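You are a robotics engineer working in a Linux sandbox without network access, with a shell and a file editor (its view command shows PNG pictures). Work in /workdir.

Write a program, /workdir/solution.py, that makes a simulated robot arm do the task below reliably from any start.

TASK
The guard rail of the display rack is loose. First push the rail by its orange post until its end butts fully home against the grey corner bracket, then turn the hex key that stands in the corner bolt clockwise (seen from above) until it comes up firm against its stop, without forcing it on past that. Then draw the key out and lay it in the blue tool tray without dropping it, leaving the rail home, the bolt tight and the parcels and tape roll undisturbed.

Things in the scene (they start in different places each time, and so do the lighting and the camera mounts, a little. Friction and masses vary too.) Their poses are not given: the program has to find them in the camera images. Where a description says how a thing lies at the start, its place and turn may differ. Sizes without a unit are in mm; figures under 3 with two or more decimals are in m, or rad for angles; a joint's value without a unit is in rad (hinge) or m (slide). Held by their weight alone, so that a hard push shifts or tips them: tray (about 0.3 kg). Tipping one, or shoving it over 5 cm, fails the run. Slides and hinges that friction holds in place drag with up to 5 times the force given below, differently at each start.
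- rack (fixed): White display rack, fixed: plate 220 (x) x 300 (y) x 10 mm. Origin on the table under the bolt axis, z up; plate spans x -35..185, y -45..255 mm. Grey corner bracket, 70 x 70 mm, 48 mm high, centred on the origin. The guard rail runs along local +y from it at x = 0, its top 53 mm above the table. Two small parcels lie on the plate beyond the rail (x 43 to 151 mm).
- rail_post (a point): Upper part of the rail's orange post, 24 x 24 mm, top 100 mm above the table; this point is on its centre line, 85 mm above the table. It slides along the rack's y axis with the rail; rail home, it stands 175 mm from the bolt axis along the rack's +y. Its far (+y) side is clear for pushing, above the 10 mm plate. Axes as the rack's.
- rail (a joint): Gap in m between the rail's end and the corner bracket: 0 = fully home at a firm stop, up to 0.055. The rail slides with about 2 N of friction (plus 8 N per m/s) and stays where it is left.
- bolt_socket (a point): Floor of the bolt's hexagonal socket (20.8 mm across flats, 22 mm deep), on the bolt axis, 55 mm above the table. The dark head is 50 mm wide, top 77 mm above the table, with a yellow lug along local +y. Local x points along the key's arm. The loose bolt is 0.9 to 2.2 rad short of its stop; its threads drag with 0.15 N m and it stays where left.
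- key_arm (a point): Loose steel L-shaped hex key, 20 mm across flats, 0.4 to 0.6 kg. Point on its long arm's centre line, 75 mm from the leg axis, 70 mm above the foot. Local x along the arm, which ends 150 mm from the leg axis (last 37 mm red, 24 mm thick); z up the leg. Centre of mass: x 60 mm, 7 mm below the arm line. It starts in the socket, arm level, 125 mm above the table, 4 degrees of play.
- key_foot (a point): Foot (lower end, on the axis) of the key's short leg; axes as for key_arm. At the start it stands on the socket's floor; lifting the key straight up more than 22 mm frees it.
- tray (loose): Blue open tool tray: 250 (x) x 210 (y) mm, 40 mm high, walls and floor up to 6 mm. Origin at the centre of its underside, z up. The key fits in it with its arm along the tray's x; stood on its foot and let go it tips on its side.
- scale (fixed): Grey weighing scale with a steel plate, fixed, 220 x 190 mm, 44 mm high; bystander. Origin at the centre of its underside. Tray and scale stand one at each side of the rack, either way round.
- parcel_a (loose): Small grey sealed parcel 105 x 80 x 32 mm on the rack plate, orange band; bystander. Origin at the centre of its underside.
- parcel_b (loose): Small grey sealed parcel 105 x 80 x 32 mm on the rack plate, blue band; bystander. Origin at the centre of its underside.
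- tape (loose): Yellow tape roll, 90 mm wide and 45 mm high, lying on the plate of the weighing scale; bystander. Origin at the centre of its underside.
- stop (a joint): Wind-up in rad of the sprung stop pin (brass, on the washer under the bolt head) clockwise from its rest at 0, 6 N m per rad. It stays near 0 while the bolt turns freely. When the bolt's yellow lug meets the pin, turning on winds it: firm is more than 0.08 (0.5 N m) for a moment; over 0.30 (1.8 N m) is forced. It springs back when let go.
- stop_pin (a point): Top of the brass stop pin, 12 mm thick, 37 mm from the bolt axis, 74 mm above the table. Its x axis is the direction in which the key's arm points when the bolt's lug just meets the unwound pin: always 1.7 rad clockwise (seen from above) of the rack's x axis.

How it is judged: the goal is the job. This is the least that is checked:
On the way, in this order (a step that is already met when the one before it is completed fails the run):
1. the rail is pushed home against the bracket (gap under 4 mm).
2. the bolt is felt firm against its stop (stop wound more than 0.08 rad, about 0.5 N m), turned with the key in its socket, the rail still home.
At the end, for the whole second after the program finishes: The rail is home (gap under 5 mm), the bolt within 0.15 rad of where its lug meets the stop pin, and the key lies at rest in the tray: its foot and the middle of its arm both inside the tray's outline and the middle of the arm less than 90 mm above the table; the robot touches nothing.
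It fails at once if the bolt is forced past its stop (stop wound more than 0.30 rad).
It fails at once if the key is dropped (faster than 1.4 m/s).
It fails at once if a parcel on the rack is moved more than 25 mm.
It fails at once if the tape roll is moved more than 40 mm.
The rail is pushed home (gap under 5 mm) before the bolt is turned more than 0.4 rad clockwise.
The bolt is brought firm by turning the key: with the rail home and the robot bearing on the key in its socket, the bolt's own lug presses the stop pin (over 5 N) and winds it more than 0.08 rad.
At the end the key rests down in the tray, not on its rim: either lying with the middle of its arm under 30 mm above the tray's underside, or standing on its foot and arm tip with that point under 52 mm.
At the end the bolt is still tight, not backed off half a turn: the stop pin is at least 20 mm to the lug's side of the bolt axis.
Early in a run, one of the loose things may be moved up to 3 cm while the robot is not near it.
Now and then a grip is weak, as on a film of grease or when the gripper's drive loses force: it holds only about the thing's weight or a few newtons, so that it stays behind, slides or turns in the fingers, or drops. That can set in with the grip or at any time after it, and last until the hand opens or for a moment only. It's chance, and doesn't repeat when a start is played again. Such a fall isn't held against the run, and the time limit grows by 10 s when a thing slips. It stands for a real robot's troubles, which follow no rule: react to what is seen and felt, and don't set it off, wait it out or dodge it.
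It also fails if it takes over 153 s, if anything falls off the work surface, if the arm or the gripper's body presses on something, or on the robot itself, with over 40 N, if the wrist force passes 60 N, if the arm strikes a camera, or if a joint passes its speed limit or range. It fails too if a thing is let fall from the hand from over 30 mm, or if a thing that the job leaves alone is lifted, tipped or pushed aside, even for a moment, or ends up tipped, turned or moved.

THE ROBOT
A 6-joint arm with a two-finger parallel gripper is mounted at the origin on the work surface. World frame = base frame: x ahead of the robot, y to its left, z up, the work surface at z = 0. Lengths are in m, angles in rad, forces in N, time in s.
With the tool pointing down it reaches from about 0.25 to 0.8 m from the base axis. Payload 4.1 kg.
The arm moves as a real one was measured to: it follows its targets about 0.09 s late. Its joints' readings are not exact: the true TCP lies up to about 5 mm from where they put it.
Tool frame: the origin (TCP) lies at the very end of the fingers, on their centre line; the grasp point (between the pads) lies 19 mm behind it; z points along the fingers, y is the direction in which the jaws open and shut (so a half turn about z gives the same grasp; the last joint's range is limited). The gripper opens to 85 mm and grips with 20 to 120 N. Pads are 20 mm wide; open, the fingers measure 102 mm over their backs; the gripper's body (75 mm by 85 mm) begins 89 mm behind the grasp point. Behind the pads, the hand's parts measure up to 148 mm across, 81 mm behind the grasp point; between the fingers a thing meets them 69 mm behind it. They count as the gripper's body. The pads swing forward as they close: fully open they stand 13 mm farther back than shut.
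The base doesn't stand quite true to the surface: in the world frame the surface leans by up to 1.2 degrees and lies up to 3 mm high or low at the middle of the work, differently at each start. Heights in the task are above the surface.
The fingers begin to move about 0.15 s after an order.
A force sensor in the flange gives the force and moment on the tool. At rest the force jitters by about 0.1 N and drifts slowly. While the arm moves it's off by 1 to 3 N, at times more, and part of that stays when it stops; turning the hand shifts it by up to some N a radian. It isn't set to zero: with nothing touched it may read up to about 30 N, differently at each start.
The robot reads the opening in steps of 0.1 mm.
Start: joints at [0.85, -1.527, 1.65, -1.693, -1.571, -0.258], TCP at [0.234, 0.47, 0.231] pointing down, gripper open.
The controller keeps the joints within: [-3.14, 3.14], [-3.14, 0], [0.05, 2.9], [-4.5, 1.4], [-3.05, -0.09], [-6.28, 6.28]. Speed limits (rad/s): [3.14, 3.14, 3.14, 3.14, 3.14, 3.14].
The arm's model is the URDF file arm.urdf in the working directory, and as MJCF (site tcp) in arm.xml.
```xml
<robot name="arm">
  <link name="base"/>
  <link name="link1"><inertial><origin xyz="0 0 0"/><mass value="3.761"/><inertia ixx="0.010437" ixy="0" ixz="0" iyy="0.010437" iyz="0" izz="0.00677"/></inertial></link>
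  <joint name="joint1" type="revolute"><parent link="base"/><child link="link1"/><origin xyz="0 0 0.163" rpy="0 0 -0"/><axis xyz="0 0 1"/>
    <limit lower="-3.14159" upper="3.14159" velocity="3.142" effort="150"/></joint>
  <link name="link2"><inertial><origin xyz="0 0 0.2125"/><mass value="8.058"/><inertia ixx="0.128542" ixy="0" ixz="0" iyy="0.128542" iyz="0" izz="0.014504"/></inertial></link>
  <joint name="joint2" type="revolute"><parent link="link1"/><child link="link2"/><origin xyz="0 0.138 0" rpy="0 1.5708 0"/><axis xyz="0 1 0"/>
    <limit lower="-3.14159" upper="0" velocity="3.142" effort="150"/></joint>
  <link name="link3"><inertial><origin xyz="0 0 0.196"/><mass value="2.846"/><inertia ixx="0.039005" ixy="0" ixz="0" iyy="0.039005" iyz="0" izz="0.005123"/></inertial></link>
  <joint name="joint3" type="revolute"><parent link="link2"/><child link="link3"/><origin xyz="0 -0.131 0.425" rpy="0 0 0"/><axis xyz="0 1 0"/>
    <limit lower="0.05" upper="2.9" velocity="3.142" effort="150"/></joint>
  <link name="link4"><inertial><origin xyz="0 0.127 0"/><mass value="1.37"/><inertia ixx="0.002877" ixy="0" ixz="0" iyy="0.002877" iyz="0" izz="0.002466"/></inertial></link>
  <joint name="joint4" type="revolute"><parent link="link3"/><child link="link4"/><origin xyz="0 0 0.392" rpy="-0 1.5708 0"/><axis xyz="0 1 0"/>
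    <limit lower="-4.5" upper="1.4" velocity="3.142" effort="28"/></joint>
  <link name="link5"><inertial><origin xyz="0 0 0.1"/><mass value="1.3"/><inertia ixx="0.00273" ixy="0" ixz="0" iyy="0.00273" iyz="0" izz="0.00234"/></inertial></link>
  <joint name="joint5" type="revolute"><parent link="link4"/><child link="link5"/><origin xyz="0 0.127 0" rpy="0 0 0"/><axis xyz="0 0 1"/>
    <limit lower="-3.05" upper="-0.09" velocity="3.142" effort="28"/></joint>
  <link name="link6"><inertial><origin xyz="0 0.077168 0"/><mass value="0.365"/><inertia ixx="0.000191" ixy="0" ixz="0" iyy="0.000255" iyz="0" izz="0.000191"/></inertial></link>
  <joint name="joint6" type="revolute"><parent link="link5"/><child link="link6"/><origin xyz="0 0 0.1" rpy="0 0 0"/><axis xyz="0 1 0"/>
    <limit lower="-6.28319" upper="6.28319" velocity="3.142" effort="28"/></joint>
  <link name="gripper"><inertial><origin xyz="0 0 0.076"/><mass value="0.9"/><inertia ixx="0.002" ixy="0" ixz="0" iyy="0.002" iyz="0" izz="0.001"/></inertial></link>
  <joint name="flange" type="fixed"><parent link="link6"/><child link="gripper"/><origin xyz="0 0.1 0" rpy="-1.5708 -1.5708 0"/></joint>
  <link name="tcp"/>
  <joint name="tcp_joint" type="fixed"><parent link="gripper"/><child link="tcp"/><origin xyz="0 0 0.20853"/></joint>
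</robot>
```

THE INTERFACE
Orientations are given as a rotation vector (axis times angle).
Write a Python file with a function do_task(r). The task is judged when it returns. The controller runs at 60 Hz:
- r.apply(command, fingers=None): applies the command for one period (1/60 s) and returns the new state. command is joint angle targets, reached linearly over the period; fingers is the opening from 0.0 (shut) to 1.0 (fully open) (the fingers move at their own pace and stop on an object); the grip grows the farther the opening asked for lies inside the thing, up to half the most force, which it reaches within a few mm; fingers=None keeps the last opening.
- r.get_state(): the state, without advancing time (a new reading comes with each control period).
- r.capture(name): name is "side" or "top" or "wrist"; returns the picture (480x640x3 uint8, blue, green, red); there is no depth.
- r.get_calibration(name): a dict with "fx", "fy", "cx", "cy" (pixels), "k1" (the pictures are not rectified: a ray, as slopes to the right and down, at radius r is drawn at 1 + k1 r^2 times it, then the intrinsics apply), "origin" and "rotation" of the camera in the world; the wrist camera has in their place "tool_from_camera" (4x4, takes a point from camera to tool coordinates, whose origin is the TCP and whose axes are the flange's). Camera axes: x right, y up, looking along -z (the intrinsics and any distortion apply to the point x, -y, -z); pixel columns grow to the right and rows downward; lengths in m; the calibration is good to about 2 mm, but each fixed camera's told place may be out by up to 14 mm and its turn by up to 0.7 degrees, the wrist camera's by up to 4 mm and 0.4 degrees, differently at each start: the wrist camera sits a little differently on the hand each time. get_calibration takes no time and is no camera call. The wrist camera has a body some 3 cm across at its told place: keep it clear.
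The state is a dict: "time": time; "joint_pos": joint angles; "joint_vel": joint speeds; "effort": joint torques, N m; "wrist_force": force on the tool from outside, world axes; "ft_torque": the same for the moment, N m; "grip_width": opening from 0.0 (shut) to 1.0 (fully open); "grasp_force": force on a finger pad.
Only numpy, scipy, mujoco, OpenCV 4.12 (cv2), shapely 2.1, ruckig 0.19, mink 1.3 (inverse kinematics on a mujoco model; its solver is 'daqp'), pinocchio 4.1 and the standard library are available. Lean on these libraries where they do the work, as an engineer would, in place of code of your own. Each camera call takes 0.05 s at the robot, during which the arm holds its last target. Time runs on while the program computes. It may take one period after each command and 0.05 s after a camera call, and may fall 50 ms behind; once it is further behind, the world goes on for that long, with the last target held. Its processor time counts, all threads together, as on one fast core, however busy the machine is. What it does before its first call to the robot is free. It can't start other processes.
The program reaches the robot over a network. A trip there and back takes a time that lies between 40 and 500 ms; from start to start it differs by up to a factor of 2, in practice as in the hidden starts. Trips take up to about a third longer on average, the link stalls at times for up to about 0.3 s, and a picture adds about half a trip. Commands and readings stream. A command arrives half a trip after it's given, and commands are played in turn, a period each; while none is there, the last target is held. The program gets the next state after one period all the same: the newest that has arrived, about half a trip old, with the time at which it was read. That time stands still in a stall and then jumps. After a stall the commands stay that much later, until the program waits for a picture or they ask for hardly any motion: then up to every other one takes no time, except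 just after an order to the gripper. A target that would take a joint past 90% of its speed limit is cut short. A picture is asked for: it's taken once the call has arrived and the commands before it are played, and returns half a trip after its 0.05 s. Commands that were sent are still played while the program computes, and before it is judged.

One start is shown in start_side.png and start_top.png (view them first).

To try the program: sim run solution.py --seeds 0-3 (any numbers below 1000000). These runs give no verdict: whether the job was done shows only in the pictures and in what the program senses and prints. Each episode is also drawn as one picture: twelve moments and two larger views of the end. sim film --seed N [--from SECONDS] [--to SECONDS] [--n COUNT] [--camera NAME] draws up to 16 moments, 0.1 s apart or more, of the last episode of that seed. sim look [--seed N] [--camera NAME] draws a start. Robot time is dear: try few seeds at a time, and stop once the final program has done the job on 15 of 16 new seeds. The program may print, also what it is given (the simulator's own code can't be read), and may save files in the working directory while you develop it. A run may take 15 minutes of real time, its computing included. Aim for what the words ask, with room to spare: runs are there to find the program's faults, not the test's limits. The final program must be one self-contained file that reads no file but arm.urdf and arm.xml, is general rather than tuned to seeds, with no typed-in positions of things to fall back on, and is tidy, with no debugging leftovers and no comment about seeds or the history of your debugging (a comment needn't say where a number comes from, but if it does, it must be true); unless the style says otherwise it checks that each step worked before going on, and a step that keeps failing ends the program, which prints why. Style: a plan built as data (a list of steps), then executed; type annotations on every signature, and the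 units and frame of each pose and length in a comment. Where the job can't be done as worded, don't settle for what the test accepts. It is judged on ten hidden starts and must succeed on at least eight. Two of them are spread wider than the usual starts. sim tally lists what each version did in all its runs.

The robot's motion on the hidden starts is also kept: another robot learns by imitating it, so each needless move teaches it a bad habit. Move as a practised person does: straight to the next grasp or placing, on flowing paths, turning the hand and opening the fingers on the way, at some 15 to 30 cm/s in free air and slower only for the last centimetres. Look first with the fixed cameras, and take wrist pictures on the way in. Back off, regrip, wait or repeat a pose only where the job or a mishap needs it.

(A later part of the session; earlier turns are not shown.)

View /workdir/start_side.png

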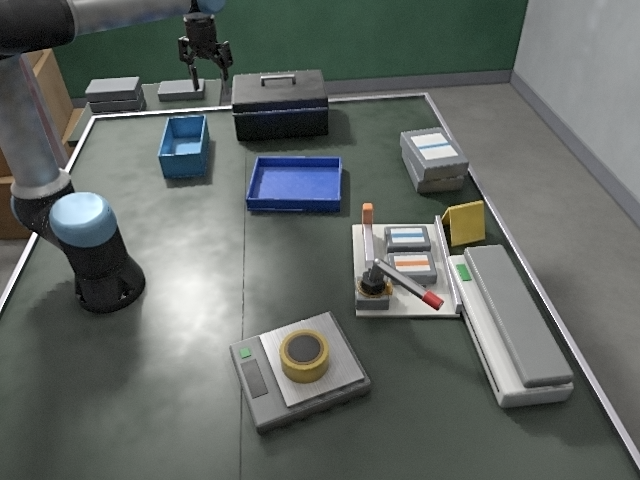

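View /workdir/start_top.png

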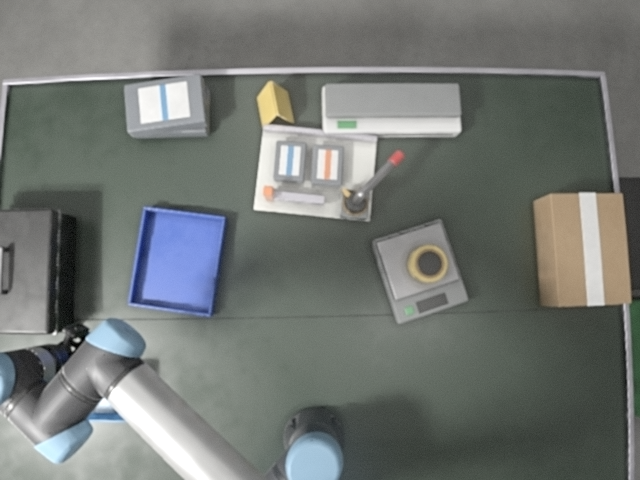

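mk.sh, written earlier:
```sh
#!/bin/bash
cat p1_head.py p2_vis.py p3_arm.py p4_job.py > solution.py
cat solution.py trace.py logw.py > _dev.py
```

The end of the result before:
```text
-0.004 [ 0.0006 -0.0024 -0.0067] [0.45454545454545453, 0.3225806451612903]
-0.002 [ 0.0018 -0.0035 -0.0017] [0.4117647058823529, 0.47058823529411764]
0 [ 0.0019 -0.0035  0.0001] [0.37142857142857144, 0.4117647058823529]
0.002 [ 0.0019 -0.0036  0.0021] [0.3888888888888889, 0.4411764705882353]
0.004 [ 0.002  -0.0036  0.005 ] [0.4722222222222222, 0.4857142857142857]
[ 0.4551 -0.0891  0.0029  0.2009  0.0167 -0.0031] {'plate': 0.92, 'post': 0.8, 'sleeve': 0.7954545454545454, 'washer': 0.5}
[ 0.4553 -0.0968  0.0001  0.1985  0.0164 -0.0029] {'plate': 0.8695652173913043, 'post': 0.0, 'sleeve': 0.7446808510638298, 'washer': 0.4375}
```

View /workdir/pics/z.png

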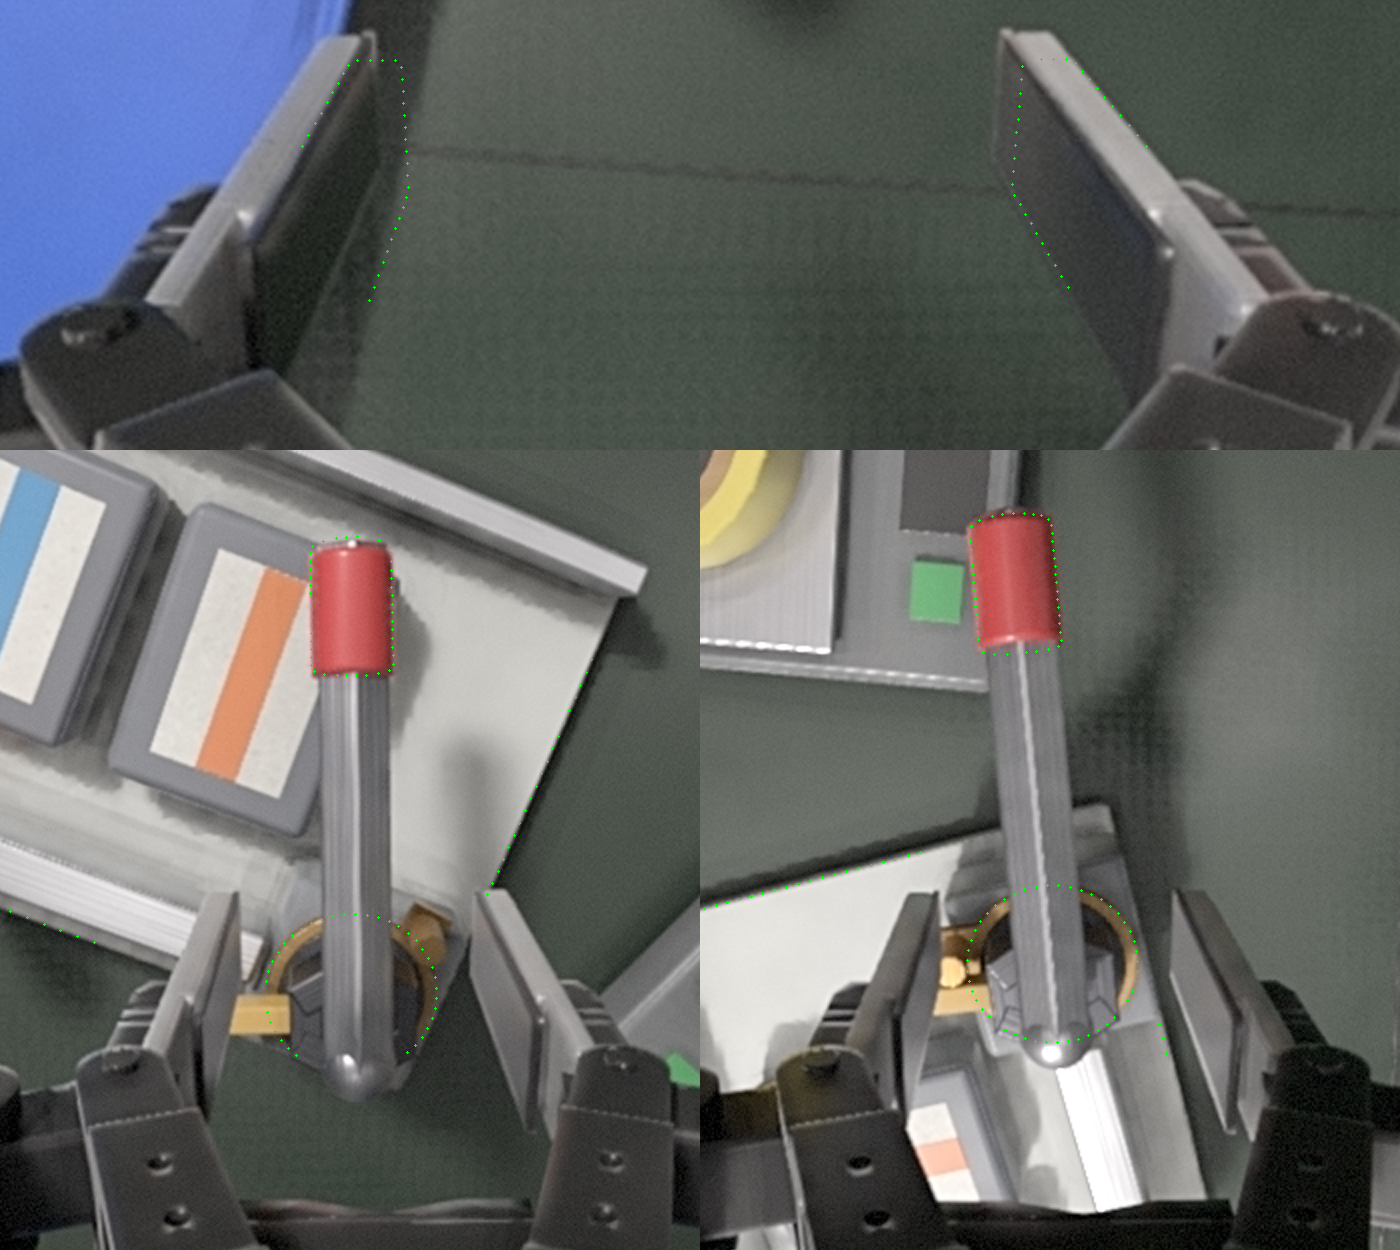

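```bash
cd /workdir; cat > t.py <<'E'
exec(open('dev.py').read())
tg=lambda c:'%04d'%(int(abs(c['origin'][0])*1e6)%10000)
st={tg(d['ctop']):d['wrist'] for d in (pickle.load(open(f'data/s{i}.pkl','rb')) for i in range(18))};O=[];E=[]
for f in sorted(glob.glob('data/r*.pkl')):
    S=pickle.load(open(f,'rb'))['shots'];c=S[1][3];t=time.process_time();a=wrist_camera_shift(S[1][1],c)*1e3;t=time.process_time()-t;O.append(a)
    b=wrist_camera_shift(st[f[6:10]],c)*1e3 if f[6:10] in st else None
    if b is not None:E.append(a-b)
    print(f[6:10],a.round(1),'' if b is None else (a-b).round(1),'%.2f'%t)
print(np.mean(O,0),np.std(E,0))
E
python t.py > a.txt; python - <<'E'
from ed import *
sub('p2_vis.py','''    drop = view.read(part.channel, pixels - step) - view.read(part.channel, pixels + step)
    return np.abs(drop) if part.either_way else drop
''','''
    def drop(channel: str) -> Array:
        return view.read(channel, pixels - step) - view.read(channel, pixels + step)

    if part.channel is None:
        return np.abs(drop("light")) + np.abs(drop("green")) + 0.5 * np.abs(drop("blue"))
    return drop(part.channel)
''','''    channel: str  # the channel that drops from inside the outline to outside''','''    channel: str | None  # the channel that drops from inside the outline to outside; None: any change''',
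'''    either_way: bool = False  # the channel may as well rise at the outline
''','')
between('p2_vis.py','    pads = [Part(pad_corners','def key_in_socket','''    pads = [pad_corners(side, FULL_OPENING) for side in (1, -1)]
    faces = [pad[pad[:, 0] > 0] for pad in pads]  # the narrow sides that face the camera
    parts = [Part(corners, lambda shift: frame(*-shift), None,
                  lambda points: points[:, 2] > -PAD_SETBACK - 0.95 * PAD_LENGTH) for corners in pads + faces]
    fits = [fit_outlines(view, parts, np.array([0, 0, depth]), np.full(3, 0.003), 16)
            for depth in (-0.002, 0.002)]
    shift, matched = max(fits, key=lambda fit: sum(fit[1]))
    return shift if np.mean(matched) > 0.5 and np.linalg.norm(shift) < 0.007 else np.zeros(3)


''')
E
sed 's/^    shift, matched = max(fits, key=lambda fit: sum(fit\[1\]))/&;print(np.round(np.mean(matched),2),end=" ")/' -i.bak p2_vis.py; python t.py > b.txt; mv p2_vis.py.bak p2_vis.py; paste a.txt b.txt | column -t -s$'\t'
```

```text
bash: column: command not found
```

```bash
cd /workdir; paste a.txt b.txt; grep -c 'print(' p2_vis.py
```

```text
0568 [ 2.5 -0.8  0.3] [ 0.2  0.1 -1.6] 0.23	0.82 0.84 0568 [ 2.5 -0.9  0.8] [ 0.2 -0.1 -0.5] 0.34
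0605 [-0.8  0.4 -3. ] [-0.1  0.2 -0.2] 0.20	0.67 0.82 0605 [-0.8  0.4 -3.2] [-0.1  0.2 -0.3] 0.35
2011 [ 2.4  2.9 -1.3] [-0.1  0.  -0.2] 0.20	0.88 0.74 2011 [ 2.3  2.9 -0.7] [-0.2  0.1  0.6] 0.29
3305 [ 2.1 -1.4 -0.9]  0.18	0.7 3305 [ 2.1 -1.3 -0.6]  0.26
3324 [ 2.2 -0.3  2.5]  0.20	0.77 3324 [ 2.5 -0.6  1.1]  0.30
4041 [0.1 4.  2.1] [ 0.   0.2 -0.5] 0.14	0.77 0.82 4041 [0.  4.  2.6] [-0.   0.2 -0.1] 0.23
4108 [1.9 2.8 0.7] [-0.2  0.2  0.9] 0.18	0.83 0.95 4108 [1.9 2.8 0.6] [-0.1  0.2  0.5] 0.30
4614 [-1.9  0.3  3. ] [-0.8 -0.2 -1.1] 0.22	0.77 0.65 4614 [-1.8  0.4  2.9] [ 0.  -0.7  0.7] 0.35
4950 [ 1.9 -0.5  1. ] [-0.2  0.2  0.4] 0.21	0.65 0.8 4950 [ 1.9 -0.5  0.8] [-0.3  0.3  0.4] 0.35
4959 [ 1.8 -3.5 -1.7]  0.21	0.76 4959 [-2.2  0.1 -1.8]  0.40
5391 [-0.9  0.8  1.5] [-0.2  0.4 -0.3] 0.17	0.84 0.9 5391 [-0.9  0.7  1.9] [-0.1  0.3 -0.3] 0.41
5561 [0.3 1.5 0.6] [-0.1  0.1  0.1] 0.14	0.91 0.83 5561 [0.2 1.5 0.9] [-0.2  0.1 -0.2] 0.37
5729 [ 3.4 -0.1 -1.2]  0.17	0.76 5729 [ 3.3 -0.1 -0.9]  0.36
5894 [2.5 0.9 1.2] [-0.2  0.3 -0.7] 0.17	0.81 0.93 5894 [2.5 0.9 1.4] [-0.2  0.3 -0.2] 0.35
6206 [-0.3 -2.2  3.4] [-0.7 -0.1  1.7] 0.19	0.79 0.77 6206 [ 0.3 -1.8  2.1] [-0.1  0.3  0.4] 0.45
6585 [ 2.8 -0.5  1.1] [-0.5 -0.   1.5] 0.20	0.8 0.82 6585 [ 2.9 -0.2  1.1] [-0.3  0.2  1.6] 0.41
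7304 [-2.7 -0.5 -1.3] [-0.1  0.4  0.2] 0.19	0.83 0.88 7304 [-2.7 -0.4 -1.5] [-0.2  0.4  0.2] 0.39
7456 [-0.2  0.4  2.4] [-0.1  0.1  0.6] 0.21	0.87 0.8 7456 [-0.2  0.4  2.3] [-0.2  0.1  0.6] 0.39
7653 [1.1 1.6 2.2] [-0.4 -0.2  2.1] 0.18	0.7 0.71 7653 [1.2 1.7 0.9] [-0.3  0.1 -0.2] 0.39
8311 [ 2.7 -0.1  2.1]  0.18	0.82 8311 [ 2.7 -0.1  2.6]  0.34
8327 [2.7 0.9 1.1]  0.20	0.73 8327 [ 3.1  0.4 -0. ]  0.32
8495 [-0.9  0.4 -2.1]  0.21	0.71 8495 [-1.   0.3 -2.1]  0.35
8846 [ 0.1 -1.   4.1] [ 0.2  0.1 -0.2] 0.19	0.81 0.77 8846 [ 0.4 -0.8  3.1] [-0.4 -0.2  0.5] 0.34
9367 [ 2.9 -1.   0.1] [-0.5  0.3  1.1] 0.13	0.92 0.87 9367 [ 2.9 -0.9  0.2] [-0.5  0.3  1.3] 0.28
9774 [ 0.2 -1.3  0.5] [-0.1  0.4 -0.1] 0.17	0.78 0.86 9774 [ 0.2 -1.3  0.7] [-0.1  0.4  0.1] 0.34
9819 [1.6 2.2 0.9]  0.17	0.69 9819 [1.5 2.1 0.8]  0.33
[1.059  0.2296 0.7421] [0.2587 0.178  0.9438]	[0.9633 0.3669 0.6168] [0.1601 0.2518 0.5438]
0
```

```bash
cd /workdir; python - <<'E'
from ed import *
sub('p4_job.py','''Leg(clear, 0.08),
                       Leg(raised(rest, -0.014 - job.doubt / 2), 0.007)]''','''Leg(clear, 0.08), Leg(raised(rest, 0.002), 0.006),
                       Leg(raised(rest, -0.012 - job.doubt / 2), 0.003)]''','push_pose(rack, -0.013), 0.003','push_pose(rack, -0.013), 0.0025')
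sub('p2_vis.py','"""The drop of the part\'s channel across pixels (n, m, 2), from -half to +half along normals."""','"""The part\'s edge across pixels (n, m, 2), taken from -half to +half pixels along the normals."""')
E
./mk.sh; awk 'length>120' solution.py; grep -n either_way solution.py; sim run _dev.py --seeds 2009,2013 | grep -v drawn
```

```text
seed 2009: ran (31.08 s, 0.54 s of it while the program computed)
  peaks (forces smoothed over 0.04 s; joint_speed as a share of its limit): {'wrist_N': 27.49, 'joint_speed': 0.3}
  printed:
    0.0 survey tray [0.3622 0.2575 0.0007 0.0926 0.     0.    ] held None doubt 0.0
    4.0 look_at_rack [ 0.4536 -0.183   0.0006 -0.0258  0.009  -0.0006] gap 0.0339 ang 0.153 sag 0.161 rise 0.0000 socket cam [ 0.0034 -0.0001 -0.001 ]
    8.1 push_rail at -3.5mm
    10.9 find_key [ 0.455  -0.1835  0.0014 -0.0287  0.0096 -0.0003] gap -0.0012 ang 0.135 sag 0.168 rise -0.0000 socket cam [ 0.0034 -0.0001 -0.001 ]
    17.2 tighten reached -2.097 slack -1.834 F 6.6
    21.7 look_at_tray tray [ 0.3561  0.2214  0.0062  0.0997  0.0132 -0.0004] held [-0.0539  0.0003  0.0274  0.0033  0.2313  0.001 ] doubt 0.00839987923081884
    26.2 set_key_down touch 1.3mm
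    29.2 release_key [-0.0745  0.0071  0.0151  0.0292]
    Done after 29.2 s: rail home, bolt tight, key in the tray.
    tag 5729
seed 2013: ran (30.82 s, 0.59 s of it while the program computed)
  peaks (forces smoothed over 0.04 s; joint_speed as a share of its limit): {'wrist_N': 34.07, 'joint_speed': 0.4}
  printed:
    0.0 survey tray [ 0.3331  0.3129  0.     -0.0903  0.     -0.    ] held None doubt 0.0
    3.6 look_at_rack [ 0.4527 -0.0938  0.0026  0.2019  0.0118 -0.0031] gap 0.0500 ang 0.376 sag 0.168 rise -0.0000 socket cam [-0.0022  0.0001 -0.0015]
    7.6 push_rail at -2.3mm
    10.4 find_key [ 0.4533 -0.0943  0.0025  0.2001  0.0121 -0.003 ] gap -0.0006 ang 0.382 sag 0.170 rise -0.0001 socket cam [-0.0022  0.0001 -0.0015]
    17.1 tighten reached -2.101 slack -1.838 F 7.6
    21.7 look_at_tray tray [ 0.3185  0.2996  0.004  -0.072   0.01   -0.0042] held [-0.0575 -0.0001  0.0274  0.0039  0.2236  0.0018] doubt 0.0019374441122031716
    25.9 set_key_down touch -0.9mm
    29.0 release_key [-0.0711  0.018   0.0018 -0.0599]
    Done after 29.0 s: rail home, bolt tight, key in the tray.
    tag 4959
2 run
```

```bash
cd /workdir; md5sum solution.py; sim run solution.py --seeds 3000-3007 | grep -v -e drawn -e printed | sed 's/(forces.*limit)//'
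```

```bash
cd /workdir; sed -n '1,/--- steps/p' solution.py
```

```text
d698b70c37d1bb24662727acf18d8a85  solution.py
seed 3000: ran (28.21 s, 0.66 s of it while the program computed)
  peaks : {'wrist_N': 24.03, 'joint_speed': 0.56}
    Done after 26.5 s: rail home, bolt tight, key in the tray.
seed 3001: ran (30.07 s, 0.72 s of it while the program computed)
  peaks : {'wrist_N': 23.12, 'joint_speed': 0.3}
    Done after 28.3 s: rail home, bolt tight, key in the tray.
seed 3002: ran (26.94 s, 0.57 s of it while the program computed)
  peaks : {'wrist_N': 20.92, 'joint_speed': 0.3}
    Done after 25.3 s: rail home, bolt tight, key in the tray.
seed 3003: ran (31.34 s, 0.68 s of it while the program computed)
  peaks : {'wrist_N': 32.42, 'joint_speed': 0.3}
    Done after 29.5 s: rail home, bolt tight, key in the tray.
seed 3004: ran (28.87 s, 0.53 s of it while the program computed)
  peaks : {'wrist_N': 23.55, 'joint_speed': 0.3}
    Done after 27.1 s: rail home, bolt tight, key in the tray.
seed 3005: ran (27.65 s, 0.64 s of it while the program computed)
  peaks : {'wrist_N': 20.48, 'joint_speed': 0.61}
    Done after 26.0 s: rail home, bolt tight, key in the tray.
seed 3006: ran (26.67 s, 0.6 s of it while the program computed)
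  peaks : {'wrist_N': 22.43, 'joint_speed': 0.55}
    Done after 24.8 s: rail home, bolt tight, key in the tray.
seed 3007: ran (31.07 s, 0.82 s of it while the program computed)
  peaks : {'wrist_N': 30.35, 'joint_speed': 0.42}
    Done after 29.2 s: rail home, bolt tight, key in the tray.
8 run
```

```text
"""Push the guard rail home, tighten the corner bolt with its hex key, lay the key in the tray.

Units are m, rad, N, N m and s; image positions are in pixels. Frames:
  world  the robot's base, z up
  tool   origin at the TCP, z along the fingers, y along the jaws' travel
  rack   origin on the table under the bolt axis, the rail along +y, z up
  key    origin in the bend, x along the long arm, z up the leg
  tray   origin at the centre of its underside, x along its long side, z up
A "frame" is a 4x4 matrix from local to world coordinates. A "pose" is the same as the vector
(x, y, z, yaw, pitch, roll) with Z-Y-X Euler angles. In a hand pose, x, y, z is the TCP, and zero
angles mean fingers straight down with the tool's x along the world's x.
"""

import itertools
from collections import deque
from dataclasses import dataclass, replace
from typing import Any, Callable, Sequence

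import cv2
import mujoco
import numpy as np
from scipy.optimize import brentq, least_squares
from scipy.signal import convolve
from scipy.spatial.transform import Rotation

Array = np.ndarray

# Rack, in m and rad, rack frame.
PLATE_X, PLATE_Y, PLATE_TOP = (-0.035, 0.185), (-0.045, 0.255), 0.010
POST_HOME_Y, POST_HALF, POST_TOP = 0.175, 0.012, 0.100
BEVEL = 0.0008  # by which rounded edges shrink an outline
HEAD_TOP = 0.077
WASHER_RADIUS, WASHER_Z = 0.0323, 0.052
KEY_HEIGHT = 0.125  # of the arm's centre line, key in the socket
SOCKET_DEPTH = 0.022
STOP_ANGLE = -1.7  # heading of the key's arm when the lug meets the pin
THREAD_DRAG = 0.15  # N m

# Key, in m, key frame.
KEY_LENGTH, KEY_LEG, KEY_FLATS = 0.150, 0.070, 0.020
SLEEVE_X, SLEEVE_RADIUS = (0.113, 0.149), 0.012
SLEEVE_MIDDLE = (SLEEVE_X[0] + SLEEVE_X[1]) / 2
KEY_BALANCE_X = 0.060

# Tray, in m, tray frame.
TRAY_HALF, TRAY_RIM, TRAY_FLOOR = (0.125, 0.105), 0.040, 0.006

# Gripper, in m, tool frame.
FULL_OPENING = 0.085
PAD_HALF_WIDTH, PAD_THICKNESS, PAD_LENGTH = 0.010, 0.0075, 0.0375
PAD_SETBACK = 0.013  # of the fingertips behind the TCP when fully open
SENSOR_BACK = 0.3085  # from the TCP back to the point about which the sensor gives its moment


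class StepFailed(Exception):
    """A step of the plan did not have its intended effect."""


class OutOfReach(Exception):
    """A path leaves the joints' range."""


# ---------------------------------------------------------------------------------- geometry

def frame(x: float = 0.0, y: float = 0.0, z: float = 0.0,
          yaw: float = 0.0, pitch: float = 0.0, roll: float = 0.0) -> Array:
    """The frame of a pose (m, rad)."""
    matrix = np.eye(4)
    matrix[:3, :3] = Rotation.from_euler("ZYX", [yaw, pitch, roll]).as_matrix()
    matrix[:3, 3] = x, y, z
    return matrix


def pose_of(matrix: Array, near_yaw: float = 0.0) -> Array:
    """The pose of a frame, its yaw within half a turn of near_yaw (rad)."""
    yaw, pitch, roll = Rotation.from_matrix(matrix[:3, :3]).as_euler("ZYX")
    return np.array([*matrix[:3, 3], near_yaw + wrap(yaw - near_yaw), pitch, roll])


def wrap(angle: float) -> float:
    """The same direction within -pi..pi (rad)."""
    return (angle + np.pi) % (2 * np.pi) - np.pi


def moved(matrix: Array, points: Any) -> Array:
    """Points (..., 3; m) taken from a frame's local coordinates to its parent's."""
    return np.asarray(points) @ matrix[:3, :3].T + matrix[:3, 3]


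def box(xs: Sequence[float], ys: Sequence[float], zs: Sequence[float]) -> Array:
    """Corners of a box between the given bounds (m)."""
    return np.array(list(itertools.product(xs, ys, zs)))


def inset(low: float, high: float) -> tuple[float, float]:
    """Bounds (m) as they appear on a part with rounded edges."""
    return low + BEVEL, high - BEVEL


def circle(radius: float, count: int = 24) -> Array:
    """Points on a circle (m) about the origin in the plane z = 0."""
    angles = np.linspace(0, 2 * np.pi, count, endpoint=False)
    return radius * np.c_[np.cos(angles), np.sin(angles), np.zeros(count)]


FINGERS_DOWN = frame(roll=np.pi)  # the tool frame within the frame of a hand pose


# ------------------------------------------------------------------------------------ vision

class View:
    """One picture with the camera that took it."""

    def __init__(self, image: Array, calibration: dict[str, Any], camera: Array) -> None:
        """camera is the camera's frame in the coordinates that the view is to work in."""
        self.camera = camera
        self.focal = np.array([calibration["fx"], calibration["fy"]])
        self.centre = np.array([calibration["cx"], calibration["cy"]])
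        self.k1 = calibration["k1"]
        self.hidden = np.zeros(image.shape[:2], np.float32)  # 1 where the hand blocks the view
        blue, green, red = cv2.split(cv2.GaussianBlur(image.astype(np.float32), (0, 0), 0.7))
        self.channels = {
            "light": (blue + green + red) / 3,
            "warm": red - blue,
            "red": red - green - 2.5 * np.maximum(green - blue, 0),
            "orange": 2 * np.minimum(red - green, 2 * (green - blue)) - np.maximum(green - blue, 0),
            "green": green - (red + blue) / 2,
            "blue": blue - green - 0.7 * np.maximum(green - red, 0),
        }

    def project(self, points: Array) -> Array:
        """Pixels of points (..., 3; m)."""
        local = (points - self.camera[:3, 3]) @ self.camera[:3, :3]
        slopes = local[..., :2] * [1, -1] / np.maximum(-local[..., 2:], 1e-3)
        squared = np.minimum(np.sum(slopes ** 2, -1, keepdims=True), 1.5)
        return self.centre + self.focal * slopes * (1 + self.k1 * squared)

    def on_level(self, pixels: Array, height: float) -> Array:
        """Points (..., 3; m) at z = height that are seen at the pixels (..., 2)."""
        drawn = (pixels - self.centre) / self.focal
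        slopes = drawn
        for _ in range(8):
            slopes = drawn / (1 + self.k1 * np.sum(slopes ** 2, -1, keepdims=True))
        rays = np.concatenate([slopes * [1, -1], -np.ones_like(slopes[..., :1])], -1)
        rays = rays @ self.camera[:3, :3].T
        return self.camera[:3, 3] + rays * (height - self.camera[2, 3]) / rays[..., 2:]

    def read(self, channel: str, pixels: Array) -> Array:
        """A channel's values at pixels (rows, columns, 2)."""
        return cv2.remap(self.channels[channel], pixels.astype(np.float32), None,
                         cv2.INTER_LINEAR, borderMode=cv2.BORDER_REPLICATE)

    def sees(self, pixels: Array) -> Array:
        """Which of the pixels (n, 2) lie in the picture and are not behind the hand."""
        return cv2.remap(self.hidden, pixels[None].astype(np.float32), None, cv2.INTER_NEAREST,
                         borderMode=cv2.BORDER_CONSTANT, borderValue=1)[0] == 0

    def blobs(self, channel: str, level: float, min_pixels: int) -> list[Array]:
        """Pixels (n, 2) of each patch in which the channel is above level, largest first."""
        mask = ((self.channels[channel] > level) & (self.hidden == 0)).astype(np.uint8)
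        _, labels, stats, _ = cv2.connectedComponentsWithStats(mask)
        areas = stats[:, cv2.CC_STAT_AREA]
        return [np.argwhere(labels == i)[:, ::-1].astype(float)
                for i in np.argsort(-areas) if i > 0 and areas[i] >= min_pixels]


def white_balanced(image: Array) -> Array:
    """An overview picture with its nearly grey bright areas (floor, plate) made neutral, and not dim."""
    pixels = image[::4, ::4].reshape(-1, 3).astype(float)
    top = pixels.max(1)
    grey = np.median(pixels[(top >= np.percentile(top, 70)) & (np.ptp(pixels, axis=1) < 0.35 * top)], 0)
    return image * (max(grey.mean(), 160) / grey)


@dataclass(frozen=True)
class Part:
    """A convex part whose outline can be matched to a picture."""
    corners: Array  # m, in the part's own frame
    place: Callable[[Array], Array]  # from the fitted parameters to the part's frame
    channel: str | None  # the channel that drops from inside the outline to outside; None: any change
    usable: Callable[[Array], Array] = lambda points: np.ones(len(points), bool)


def outline(view: View, part: Part, params: Array) -> tuple[Array, Array, Array]:
    """Visible samples of a part's outline: points (m, part frame), pixels, outward normals."""
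    placed = part.place(params)
    pixels = view.project(moved(placed, part.corners))
    hull = cv2.convexHull(pixels.astype(np.float32), returnPoints=False).ravel()
    points, normals = [], []
    for a, b in zip(hull, np.roll(hull, -1)):
        along = pixels[b] - pixels[a]
        length = np.linalg.norm(along)
        count = int(np.clip(length / 4, 1, 40))
        shares = (np.arange(count)[:, None] + 0.5) / count
        points.append(part.corners[a] + shares * (part.corners[b] - part.corners[a]))
        normals.append(np.tile([along[1], -along[0]], (count, 1)) / max(length, 1e-6))
    points, normals = np.vstack(points), np.vstack(normals)
    pixels = view.project(moved(placed, points))
    keep = part.usable(points) & view.sees(pixels)
    return points[keep], pixels[keep], normals[keep]


def edge_strength(view: View, part: Part, pixels: Array, normals: Array, half: float) -> Array:
    """The part's edge across pixels (n, m, 2), taken from -half to +half pixels along the normals."""
    step = half * normals[:, None]

    def drop(channel: str) -> Array:
        return view.read(channel, pixels - step) - view.read(channel, pixels + step)

    if part.channel is None:
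        return np.abs(drop("light")) + np.abs(drop("green")) + 0.5 * np.abs(drop("blue"))
    return drop(part.channel)


def fit_outlines(view: View, parts: Sequence[Part], guess: Array, spread: Array,
                 search: int) -> tuple[Array, list[float]]:
    """Parameters that lay the parts' outlines on the picture's edges.

    guess and spread are the parameters' prior mean and standard deviation; search is how far
    (pixels) the outlines may lie from the guess. Also returns the matched share of each outline.
    """
    stride = 1 + search // 12
    offsets = np.arange(-search, search + 1, stride)
    shifts = np.array(list(itertools.product(offsets, offsets)), float)
    votes = np.zeros(len(shifts))
    for part in parts:
        _, pixels, normals = outline(view, part, guess)
        if len(pixels):
            strength = edge_strength(view, part, pixels[:, None] + shifts, normals, stride + 0.5)
            votes += np.clip(strength, 0, 25).sum(0) / np.sqrt(len(pixels))
    shift = shifts[votes.argmax()]

    params, matched = guess, [0.0] * len(parts)
    for reach in (2 + 2 * stride, 1 + 2 * stride, 3, 2):  # pixels
        steps = np.arange(-reach, reach + 0.1, 0.25)
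        matches = []
        for index, part in enumerate(parts):
            points, pixels, normals = outline(view, part, params)
            if not len(points):
                continue
            across = (pixels + shift)[:, None] + steps[:, None] * normals[:, None]
            strength = edge_strength(view, part, across, normals, 0.75)
            best, rows = strength.argmax(1), np.arange(len(points))
            good = (strength[rows, best] > 5) & (best > 0) & (best < len(steps) - 1)
            matches.append((part, points[good], across[rows, best][good], normals[good]))
            matched[index] = float(np.mean(good & (np.abs(steps[best]) < 1.3)))

        def residuals(scaled: Array) -> Array:
            trial = guess + scaled * spread
            misses = np.concatenate([[]] + [
                np.sum((view.project(moved(part.place(trial), points)) - edges) * normals, 1)
                for part, points, edges, normals in matches])
            soft = reach / 4  # pixels beyond which a miss counts as an outlier
            return np.r_[0.6 * np.sign(misses) * soft * np.sqrt(np.log1p((misses / soft) ** 2)), scaled]

        start = (params - guess) / spread
        params = guess + spread * least_squares(residuals, start, max_nfev=8, xtol=1e-3).x
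        shift = np.zeros(2)
    return params, matched


def pad_corners(side: int, opening: float) -> Array:
    """Corners (m, tool frame) of the pad on the +y or -y side at an opening in m."""
    back = finger_setback(opening)
    return box((-PAD_HALF_WIDTH, PAD_HALF_WIDTH),
               (side * (opening / 2 + 0.0005), side * (opening / 2 + PAD_THICKNESS)),
               (-back, -back - PAD_LENGTH))


def finger_setback(opening: float) -> float:
    """How far (m) the fingertips stand behind the TCP at an opening in m."""
    return PAD_SETBACK * (opening / FULL_OPENING) ** 2.5


def wrist_camera_shift(image: Array, calibration: dict[str, Any]) -> Array:
    """True minus told place (m, tool frame) of the wrist camera, from the fully open pads in view."""
    view = View(image, calibration, np.asarray(calibration["tool_from_camera"]))
    pads = [pad_corners(side, FULL_OPENING) for side in (1, -1)]
    faces = [pad[pad[:, 0] > 0] for pad in pads]  # the narrow sides that face the camera
    parts = [Part(corners, lambda shift: frame(*-shift), None,
                  lambda points: points[:, 2] > -PAD_SETBACK - 0.95 * PAD_LENGTH) for corners in pads + faces]
    fits = [fit_outlines(view, parts, np.array([0, 0, depth]), np.full(3, 0.003), 16)
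            for depth in (-0.002, 0.002)]
    shift, matched = max(fits, key=lambda fit: sum(fit[1]))
    return shift if np.mean(matched) > 0.5 and np.linalg.norm(shift) < 0.007 else np.zeros(3)


def key_in_socket(angle: float, sag: float = 0.0, rise: float = 0.0) -> Array:
    """The key's frame within the rack's: heading and sag in rad, rise off the socket's floor in m."""
    above_pivot = KEY_LEG - SOCKET_DEPTH / 2
    return frame(0, 0, KEY_HEIGHT - above_pivot + rise, angle, sag) @ frame(z=above_pivot)


@dataclass(frozen=True)
class Rack:
    """The rack and what moves on it."""
    pose: Array  # world frame
    gap: float  # m, between the rail's end and the bracket
    key_angle: float  # rad, heading of the key's arm in the rack frame
    key_sag: float = 0.16  # rad, by which its weight tips the key in the socket, arm downwards
    key_rise: float = 0.0  # m, of the key's foot off the socket's floor

    def at(self, x: float, y: float, z: float, roll: float = 0.0) -> Array:
        """A pose in the rack frame (m, rad) as a pose in the world frame."""
        return pose_of(frame(*self.pose) @ frame(x, y, z, roll=roll))

    def local(self, point: Array) -> Array:
        """A point (m) taken from the world frame to the rack frame."""
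        return moved(np.linalg.inv(frame(*self.pose)), point)

    def key(self) -> Array:
        """The key's frame, while it stands in the socket."""
        return frame(*self.pose) @ key_in_socket(self.key_angle, self.key_sag, self.key_rise)


SLEEVE = np.vstack([circle(SLEEVE_RADIUS, 12)[:, [2, 0, 1]] + [x, 0, 0] for x in SLEEVE_X])  # key frame
SAGGED_SLEEVE = moved(key_in_socket(0, Rack.key_sag), [SLEEVE_MIDDLE, 0, 0])  # rack frame, heading 0

# Fitted parameters: the rack's pose, then gap, key_angle, key_sag and key_rise.
RACK_PARTS = {
    "plate": Part(box(inset(*PLATE_X), inset(*PLATE_Y), (0.6 * PLATE_TOP, PLATE_TOP - BEVEL / 2)),
                  lambda p: frame(*p[:6]), "light",
                  lambda points: (points[:, 0] < 0.15) & (np.hypot(points[:, 0], points[:, 1]) > 0.06)),
    "post": Part(box(inset(-POST_HALF, POST_HALF), inset(-POST_HALF, POST_HALF), (0.05, POST_TOP - BEVEL)),
                 lambda p: frame(*p[:6]) @ frame(y=POST_HOME_Y + p[6]), "warm",
                 lambda points: points[:, 2] > 0.06),
    "sleeve": Part(SLEEVE, lambda p: frame(*p[:6]) @ key_in_socket(*p[7:]), "red"),
    "washer": Part(circle(WASHER_RADIUS, 48) + [0, 0, WASHER_Z], lambda p: frame(*p[:6]), "warm"),
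}


def fit_rack(view: View, guess: Rack, search: int, *, place: float, height: float, yaw: float,
             lean: float, sag: float = 0.015, rise: float = 0.0005) -> tuple[Rack, dict[str, float]]:
    """The rack refined in a view, and the matched share of each part's outline.

    place, height and rise (m), yaw, lean and sag (rad) say how uncertain the guess is.
    """
    params, matched = fit_outlines(
        view, list(RACK_PARTS.values()),
        np.r_[guess.pose, guess.gap, guess.key_angle, guess.key_sag, guess.key_rise],
        np.array([place, place, height, yaw, lean, lean, 0.008, 0.06, sag, rise]), search)
    return Rack(params[:6], *params[6:]), dict(zip(RACK_PARTS, matched))


def find_rack(view: View) -> Rack:
    """The rack in the top view: a red sleeve and an orange post that fit a dark head on a white plate."""
    headings = np.arange(-np.pi, np.pi, 0.03)
    arms = np.c_[np.cos(headings), np.sin(headings), np.zeros_like(headings)]
    inside = np.array([(x, y, PLATE_TOP) for x in np.linspace(0.04, 0.15, 6) for y in (-0.03, 0.24)]
                      + [(-0.022, y, PLATE_TOP) for y in np.linspace(0.06, 0.24, 6)])
    outside = inside + np.array([(0, -0.035, 0), (0, 0.035, 0)] * 6 + [(-0.035, 0, 0)] * 6)
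    samples = (inside, outside, circle(0.019, 12) + [0, 0, HEAD_TOP])
    best_score, best = 0.0, None
    for red, orange in itertools.product(view.blobs("red", 30, 20)[:4], view.blobs("orange", 35, 15)[:12]):
        sleeve = view.on_level(red.mean(0), SAGGED_SLEEVE[2])
        post = view.on_level(orange.mean(0), POST_TOP)
        if np.ptp(view.on_level(orange, POST_TOP), axis=0).max() > 5 * POST_HALF:
            continue
        for heading, bolt in zip(headings, sleeve - SAGGED_SLEEVE[0] * arms):
            dx, dy, _ = post - bolt
            gap = np.hypot(dx, dy) - POST_HOME_Y
            if not -0.012 < gap < 0.070:
                continue
            yaw = np.arctan2(-dx, dy)
            rack = frame(bolt[0], bolt[1], 0, yaw)
            plate, table, head = (view.read("light", view.project(moved(rack, points))[None]).mean()
                                  for points in samples)
            score = 2 * plate - table - head
            if score > best_score:
                best_score, best = score, Rack(pose_of(rack), gap, wrap(heading - yaw))
    if best is None:
        raise StepFailed("no rack with key and post in the top view")
    rack, matched = fit_rack(view, best, 3, place=0.01, height=0.002, yaw=0.08, lean=0.002)
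    if matched["plate"] < 0.4:
        raise StepFailed("the rack's plate is not where its key and post suggest")
    return rack


TRAY_PART = Part(box(*(inset(-half, half) for half in TRAY_HALF), (0, TRAY_RIM)),
                 lambda p: frame(*p), "blue")


def find_tray(view: View) -> Array:
    """The tray's pose (world frame) in the top view: a deep blue patch, which the arm may partly hide."""
    fits = []
    for patch in view.blobs("blue", 15, 2000)[:2]:
        rim = view.on_level(cv2.convexHull(patch.astype(np.float32))[:, 0], TRAY_RIM)
        (x, y), _, degrees = cv2.minAreaRect(rim[:, :2].astype(np.float32))
        for yaw in np.radians([degrees, degrees + 90]):
            fits.append(fit_outlines(view, [TRAY_PART], np.array([x, y, 0, wrap(2 * yaw) / 2, 0, 0]),
                                     np.array([0.02, 0.02, 0.002, 0.1, 0.002, 0.002]), 14))
    pose, matched = max(fits, key=lambda fit: fit[1], default=(None, [0.0]))
    if matched[0] < 0.35:
        raise StepFailed("no blue tray in the top view")
    return pose


def bar_contrast(view: View, key: Array, line: Array, across: Sequence[float]) -> float:
    """How much a steel bar along the line (m, key frame) stands out from what is on both its sides."""
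    offsets = np.array([-0.018, -0.006, 0, 0.006, 0.018])[:, None, None] * across
    pixels = view.project(moved(key, line + offsets))
    values = np.stack([view.read(name, pixels) for name in ("light", "warm", "blue", "green")], -1)
    steps = np.abs(values[[0, 4], None] - values[None, 1:4]) @ [0.5, 1, 1, 3]
    steel = np.median(values[1:4, :, 2], 0) < 35  # not the tray's blue rim
    seen = view.sees(pixels[2])
    return float(np.median((steps.mean(1).min(0) * steel)[seen])) if seen.sum() >= 3 else 0.0


def find_sleeve(view: View, height: float) -> Array | None:
    """The pixels (n, 2) of the sleeve of a key at about z = height (m, world frame), if in view."""
    for patch in view.blobs("red", 36, 15)[:3]:
        points = view.on_level(patch, height)
        x, y, _ = points.mean(0)
        if 0.02 < np.ptp(points, axis=0).max() < 0.09 and x > 0 and np.hypot(x, y) < 0.95:
            return patch
    return None


def find_loose_key(view: View, height: float) -> Array | None:
    """The frame of a key at about z = height (m, world frame) in a close view from above.

    The sleeve's shape gives the heading and its size the true height. The key lies on its side if its
    leg shows beside the bend, and otherwise stands on its foot and tip.
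    """
    def area(pixels: Array) -> float:
        return cv2.contourArea(cv2.convexHull(pixels.astype(np.float32)))

    def key(heading: float, pitch: float = 0.0, roll: float = 0.0) -> Array:
        return frame(*sleeve, heading, pitch, roll) @ frame(x=-SLEEVE_MIDDLE)

    patch = find_sleeve(view, height)
    if patch is None:
        return None
    points = view.on_level(patch, height)
    sleeve, eye = points.mean(0), view.camera[:3, 3]
    dx, dy = np.linalg.eigh(np.cov(points[:, :2].T))[1][:, 1]
    axis = np.arctan2(dy, dx)
    sleeve = eye + (sleeve - eye) * np.sqrt(area(view.project(moved(key(axis), SLEEVE))) / area(patch))
    shank = np.linspace([0.02, 0, 0], [SLEEVE_X[0] - 0.008, 0, 0], 12)
    leg = np.linspace([0, 0, -0.02], [0, 0, 0.008 - KEY_LEG], 8)
    shank_shows, heading = max((bar_contrast(view, key(trial), shank, (0, 1, 0)), trial)
                               for side in (0, np.pi) for trial in axis + side + np.array([-0.04, 0, 0.04]))
    leg_shows, roll = max((bar_contrast(view, key(heading, 0, trial), leg + [shift, 0, 0], (1, 0, 0)), trial)
                          for trial in (np.pi / 2, -np.pi / 2) for shift in (-0.008, 0, 0.008))
    if leg_shows > 0.35 * shank_shows:
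        return key(heading, 0, roll)
    return key(heading, np.arctan2(KEY_LEG - SLEEVE_RADIUS, KEY_LENGTH))


def leg_down(key: Array) -> bool:
    """Whether a key's frame has its leg below the arm rather than beside it."""
    return bool(key[2, 2] > 0.5)


# ------------------------------------------------------------------------------------ motion

RATE = 60  # Hz
TURN_RATES = np.array([1.3, 0.8, 0.8])  # rad/s, the most at which the hand yaws, pitches and rolls
JOINT_RATE = 2.5  # rad/s
BRAKING, TURN_BRAKING = 1.5, 8.0  # m/s^2 and rad/s^2, when a path is cut short


@dataclass(frozen=True)
class Leg:
    """A straight stretch of a path."""
    pose: Array  # hand pose at its end, world frame
    speed: float  # m/s of the TCP
    opening: float | None = None  # m, asked of the fingers as the stretch begins


class Arm:
    """The robot, moved by hand poses."""

    def __init__(self, robot: Any) -> None:
        self.model = mujoco.MjModel.from_xml_path("arm.xml")
        self.data = mujoco.MjData(self.model)
        self.robot = robot
        self.states = deque([robot.get_state()], maxlen=RATE // 2)
        self.joints = np.array(self.state["joint_pos"])  # the last target
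        self.pose = pose_of(self.tool(self.joints) @ FINGERS_DOWN)  # the last target, world frame
        self.opening = FULL_OPENING  # m, the last order
        self.zero = np.zeros(6)  # what the force sensor reads with nothing touched
        self.camera_shift: Array | None = None  # m, tool frame

    @property
    def state(self) -> dict[str, Any]:
        return self.states[-1]

    @property
    def width(self) -> float:
        """The measured opening (m)."""
        return self.state["grip_width"] * FULL_OPENING

    def tool(self, joints: Array) -> Array:
        """The tool's frame at the joint angles (rad)."""
        self.data.qpos[:] = joints
        mujoco.mj_kinematics(self.model, self.data)
        matrix = np.eye(4)
        matrix[:3, :3], matrix[:3, 3] = self.data.site_xmat[0].reshape(3, 3), self.data.site_xpos[0]
        return matrix

    def hand(self) -> Array:
        """The frame of the measured hand pose, as old as the latest force reading."""
        return self.tool(self.state["joint_pos"]) @ FINGERS_DOWN

    def wrench(self, count: int = 3) -> Array:
        """Force (N) and moment (N m) since the last taring, world axes, averaged over count readings."""
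        recent = list(self.states)[-count:]
        return np.mean([np.r_[s["wrist_force"], s["ft_torque"]] for s in recent], 0) - self.zero

    def tare(self) -> None:
        """Take the present force and moment as zero."""
        self.zero = self.zero + self.wrench(6)

    def force(self) -> float:
        """The size of the force on the tool (N)."""
        return float(np.linalg.norm(self.wrench()[:3]))

    def sideways_force(self) -> Array:
        """The force across the fingertips (N, world axes), from the moment: it is far less noisy."""
        return np.cross(self.hand()[:3, 2], self.wrench()[3:]) / SENSOR_BACK

    def torque_about(self, axis: Array) -> float:
        """The torque on the tool (N m) about the z axis of a frame."""
        wrench, sensor = self.wrench(), moved(self.hand(), [0, 0, SENSOR_BACK])
        return float((wrench[3:] + np.cross(sensor - axis[:3, 3], wrench[:3])) @ axis[:3, 2])

    def command(self, pose: Array) -> None:
        """Send the next hand pose (world frame): in one period, or more if a joint would be too fast."""
        target, joints, jacobian = frame(*pose) @ FINGERS_DOWN, self.joints.copy(), np.zeros((6, 6))
        for _ in range(2):
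            tool = self.tool(joints)
            turn = Rotation.from_matrix(target[:3, :3] @ tool[:3, :3].T).as_rotvec()
            mujoco.mj_comPos(self.model, self.data)
            mujoco.mj_jacSite(self.model, self.data, jacobian[:3], jacobian[3:], 0)
            joints += np.linalg.solve(jacobian, np.r_[target[:3, 3] - tool[:3, 3], turn])
        low, high = self.model.jnt_range.T
        if np.any(joints < low) or np.any(joints > high) or np.abs(joints - self.joints).max() > 0.2:
            raise OutOfReach("the path leaves the arm's reach")
        periods = 1 + int(np.abs(joints - self.joints).max() * RATE / JOINT_RATE)
        for between in np.linspace(self.joints, joints, periods + 1)[1:]:
            self.states.append(self.robot.apply(between, self.opening / FULL_OPENING))
        self.joints, self.pose = joints, np.array(pose)

    def hold(self, seconds: float, until: Callable[[], bool] = lambda: False) -> bool:
        """Stay still for a time (s), or until the condition holds; returns whether it did."""
        for _ in range(round(seconds * RATE)):
            self.command(self.pose)
            if until():
                return True
        return False

    def follow(self, legs: Sequence[Leg], until: Callable[[], bool] = lambda: False,
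               blend: float = 0.4) -> bool:
        """Run through the legs, corners and changes of speed rounded over blend (s).

        Stops early, and returns True, once the condition holds.
        """
        poses = np.array([self.pose] + [leg.pose for leg in legs])
        changes = np.diff(poses, axis=0)
        seconds = np.maximum(np.linalg.norm(changes[:, :3], axis=1) / [leg.speed for leg in legs],
                             np.linalg.norm(changes[:, 3:] / TURN_RATES, axis=1))
        ends = np.r_[0, np.cumsum(seconds + 1e-6)]
        window = np.hanning(round(blend * RATE) + 2)[1:-1, None]
        times = np.arange(1 - len(window), np.ceil(ends[-1] * RATE) + len(window)) / RATE
        path = np.column_stack([np.interp(times, ends, column) for column in poses.T])
        for tick, pose in enumerate(convolve(path, window / window.sum(), "valid", "direct")):
            leg = legs[np.searchsorted(ends[1:-1], tick / RATE - blend / 2)]
            if leg.opening is not None:
                self.opening = leg.opening
            step = pose - self.pose
            self.command(pose)
            if until():
                self.brake(step)
                return True
        return False

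    def brake(self, step: Array) -> None:
        """Come to rest from a motion of step (a change of pose) per period."""
        ticks = int(max(np.linalg.norm(step[:3]) / BRAKING, np.linalg.norm(step[3:]) / TURN_BRAKING) * RATE ** 2)
        for share in np.linspace(1, 0, ticks + 2)[1:-1]:
            self.command(self.pose + share * step)

    def fixed_view(self, name: str) -> View:
        """A picture from the "top" or the "side" camera."""
        image, calibration = self.robot.capture(name), self.robot.get_calibration(name)
        camera = frame(*calibration["origin"])
        camera[:3, :3] = Rotation.from_rotvec(calibration["rotation"]).as_matrix()
        return View(white_balanced(image), calibration, camera)

    def wrist_view(self) -> View:
        """A wrist picture from where the last path ended. The first one needs the fingers fully open."""
        self.hold(0.12)
        image, calibration = self.robot.capture("wrist"), self.robot.get_calibration("wrist")
        if self.camera_shift is None:
            self.camera_shift = wrist_camera_shift(image, calibration)
        self.hold(0.1)
        mount = frame(*self.camera_shift) @ np.asarray(calibration["tool_from_camera"])
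        view = View(image, calibration, mount)
        for side in (1, -1):
            pad = pad_corners(side, self.width)
            finger = np.vstack([pad, pad + [0.012, side * 0.012, -0.04]])
            cv2.fillConvexPoly(view.hidden, cv2.convexHull(view.project(finger).astype(np.int32)), 1)
        view.hidden[round(view.project(np.array([0.012, 0, -0.075]))[1]):] = 1
        view.hidden = cv2.dilate(view.hidden, np.ones((9, 9)))
        view.camera = self.tool(self.state["joint_pos"]) @ mount
        return view


# ------------------------------------------------------------------------------------- steps
```

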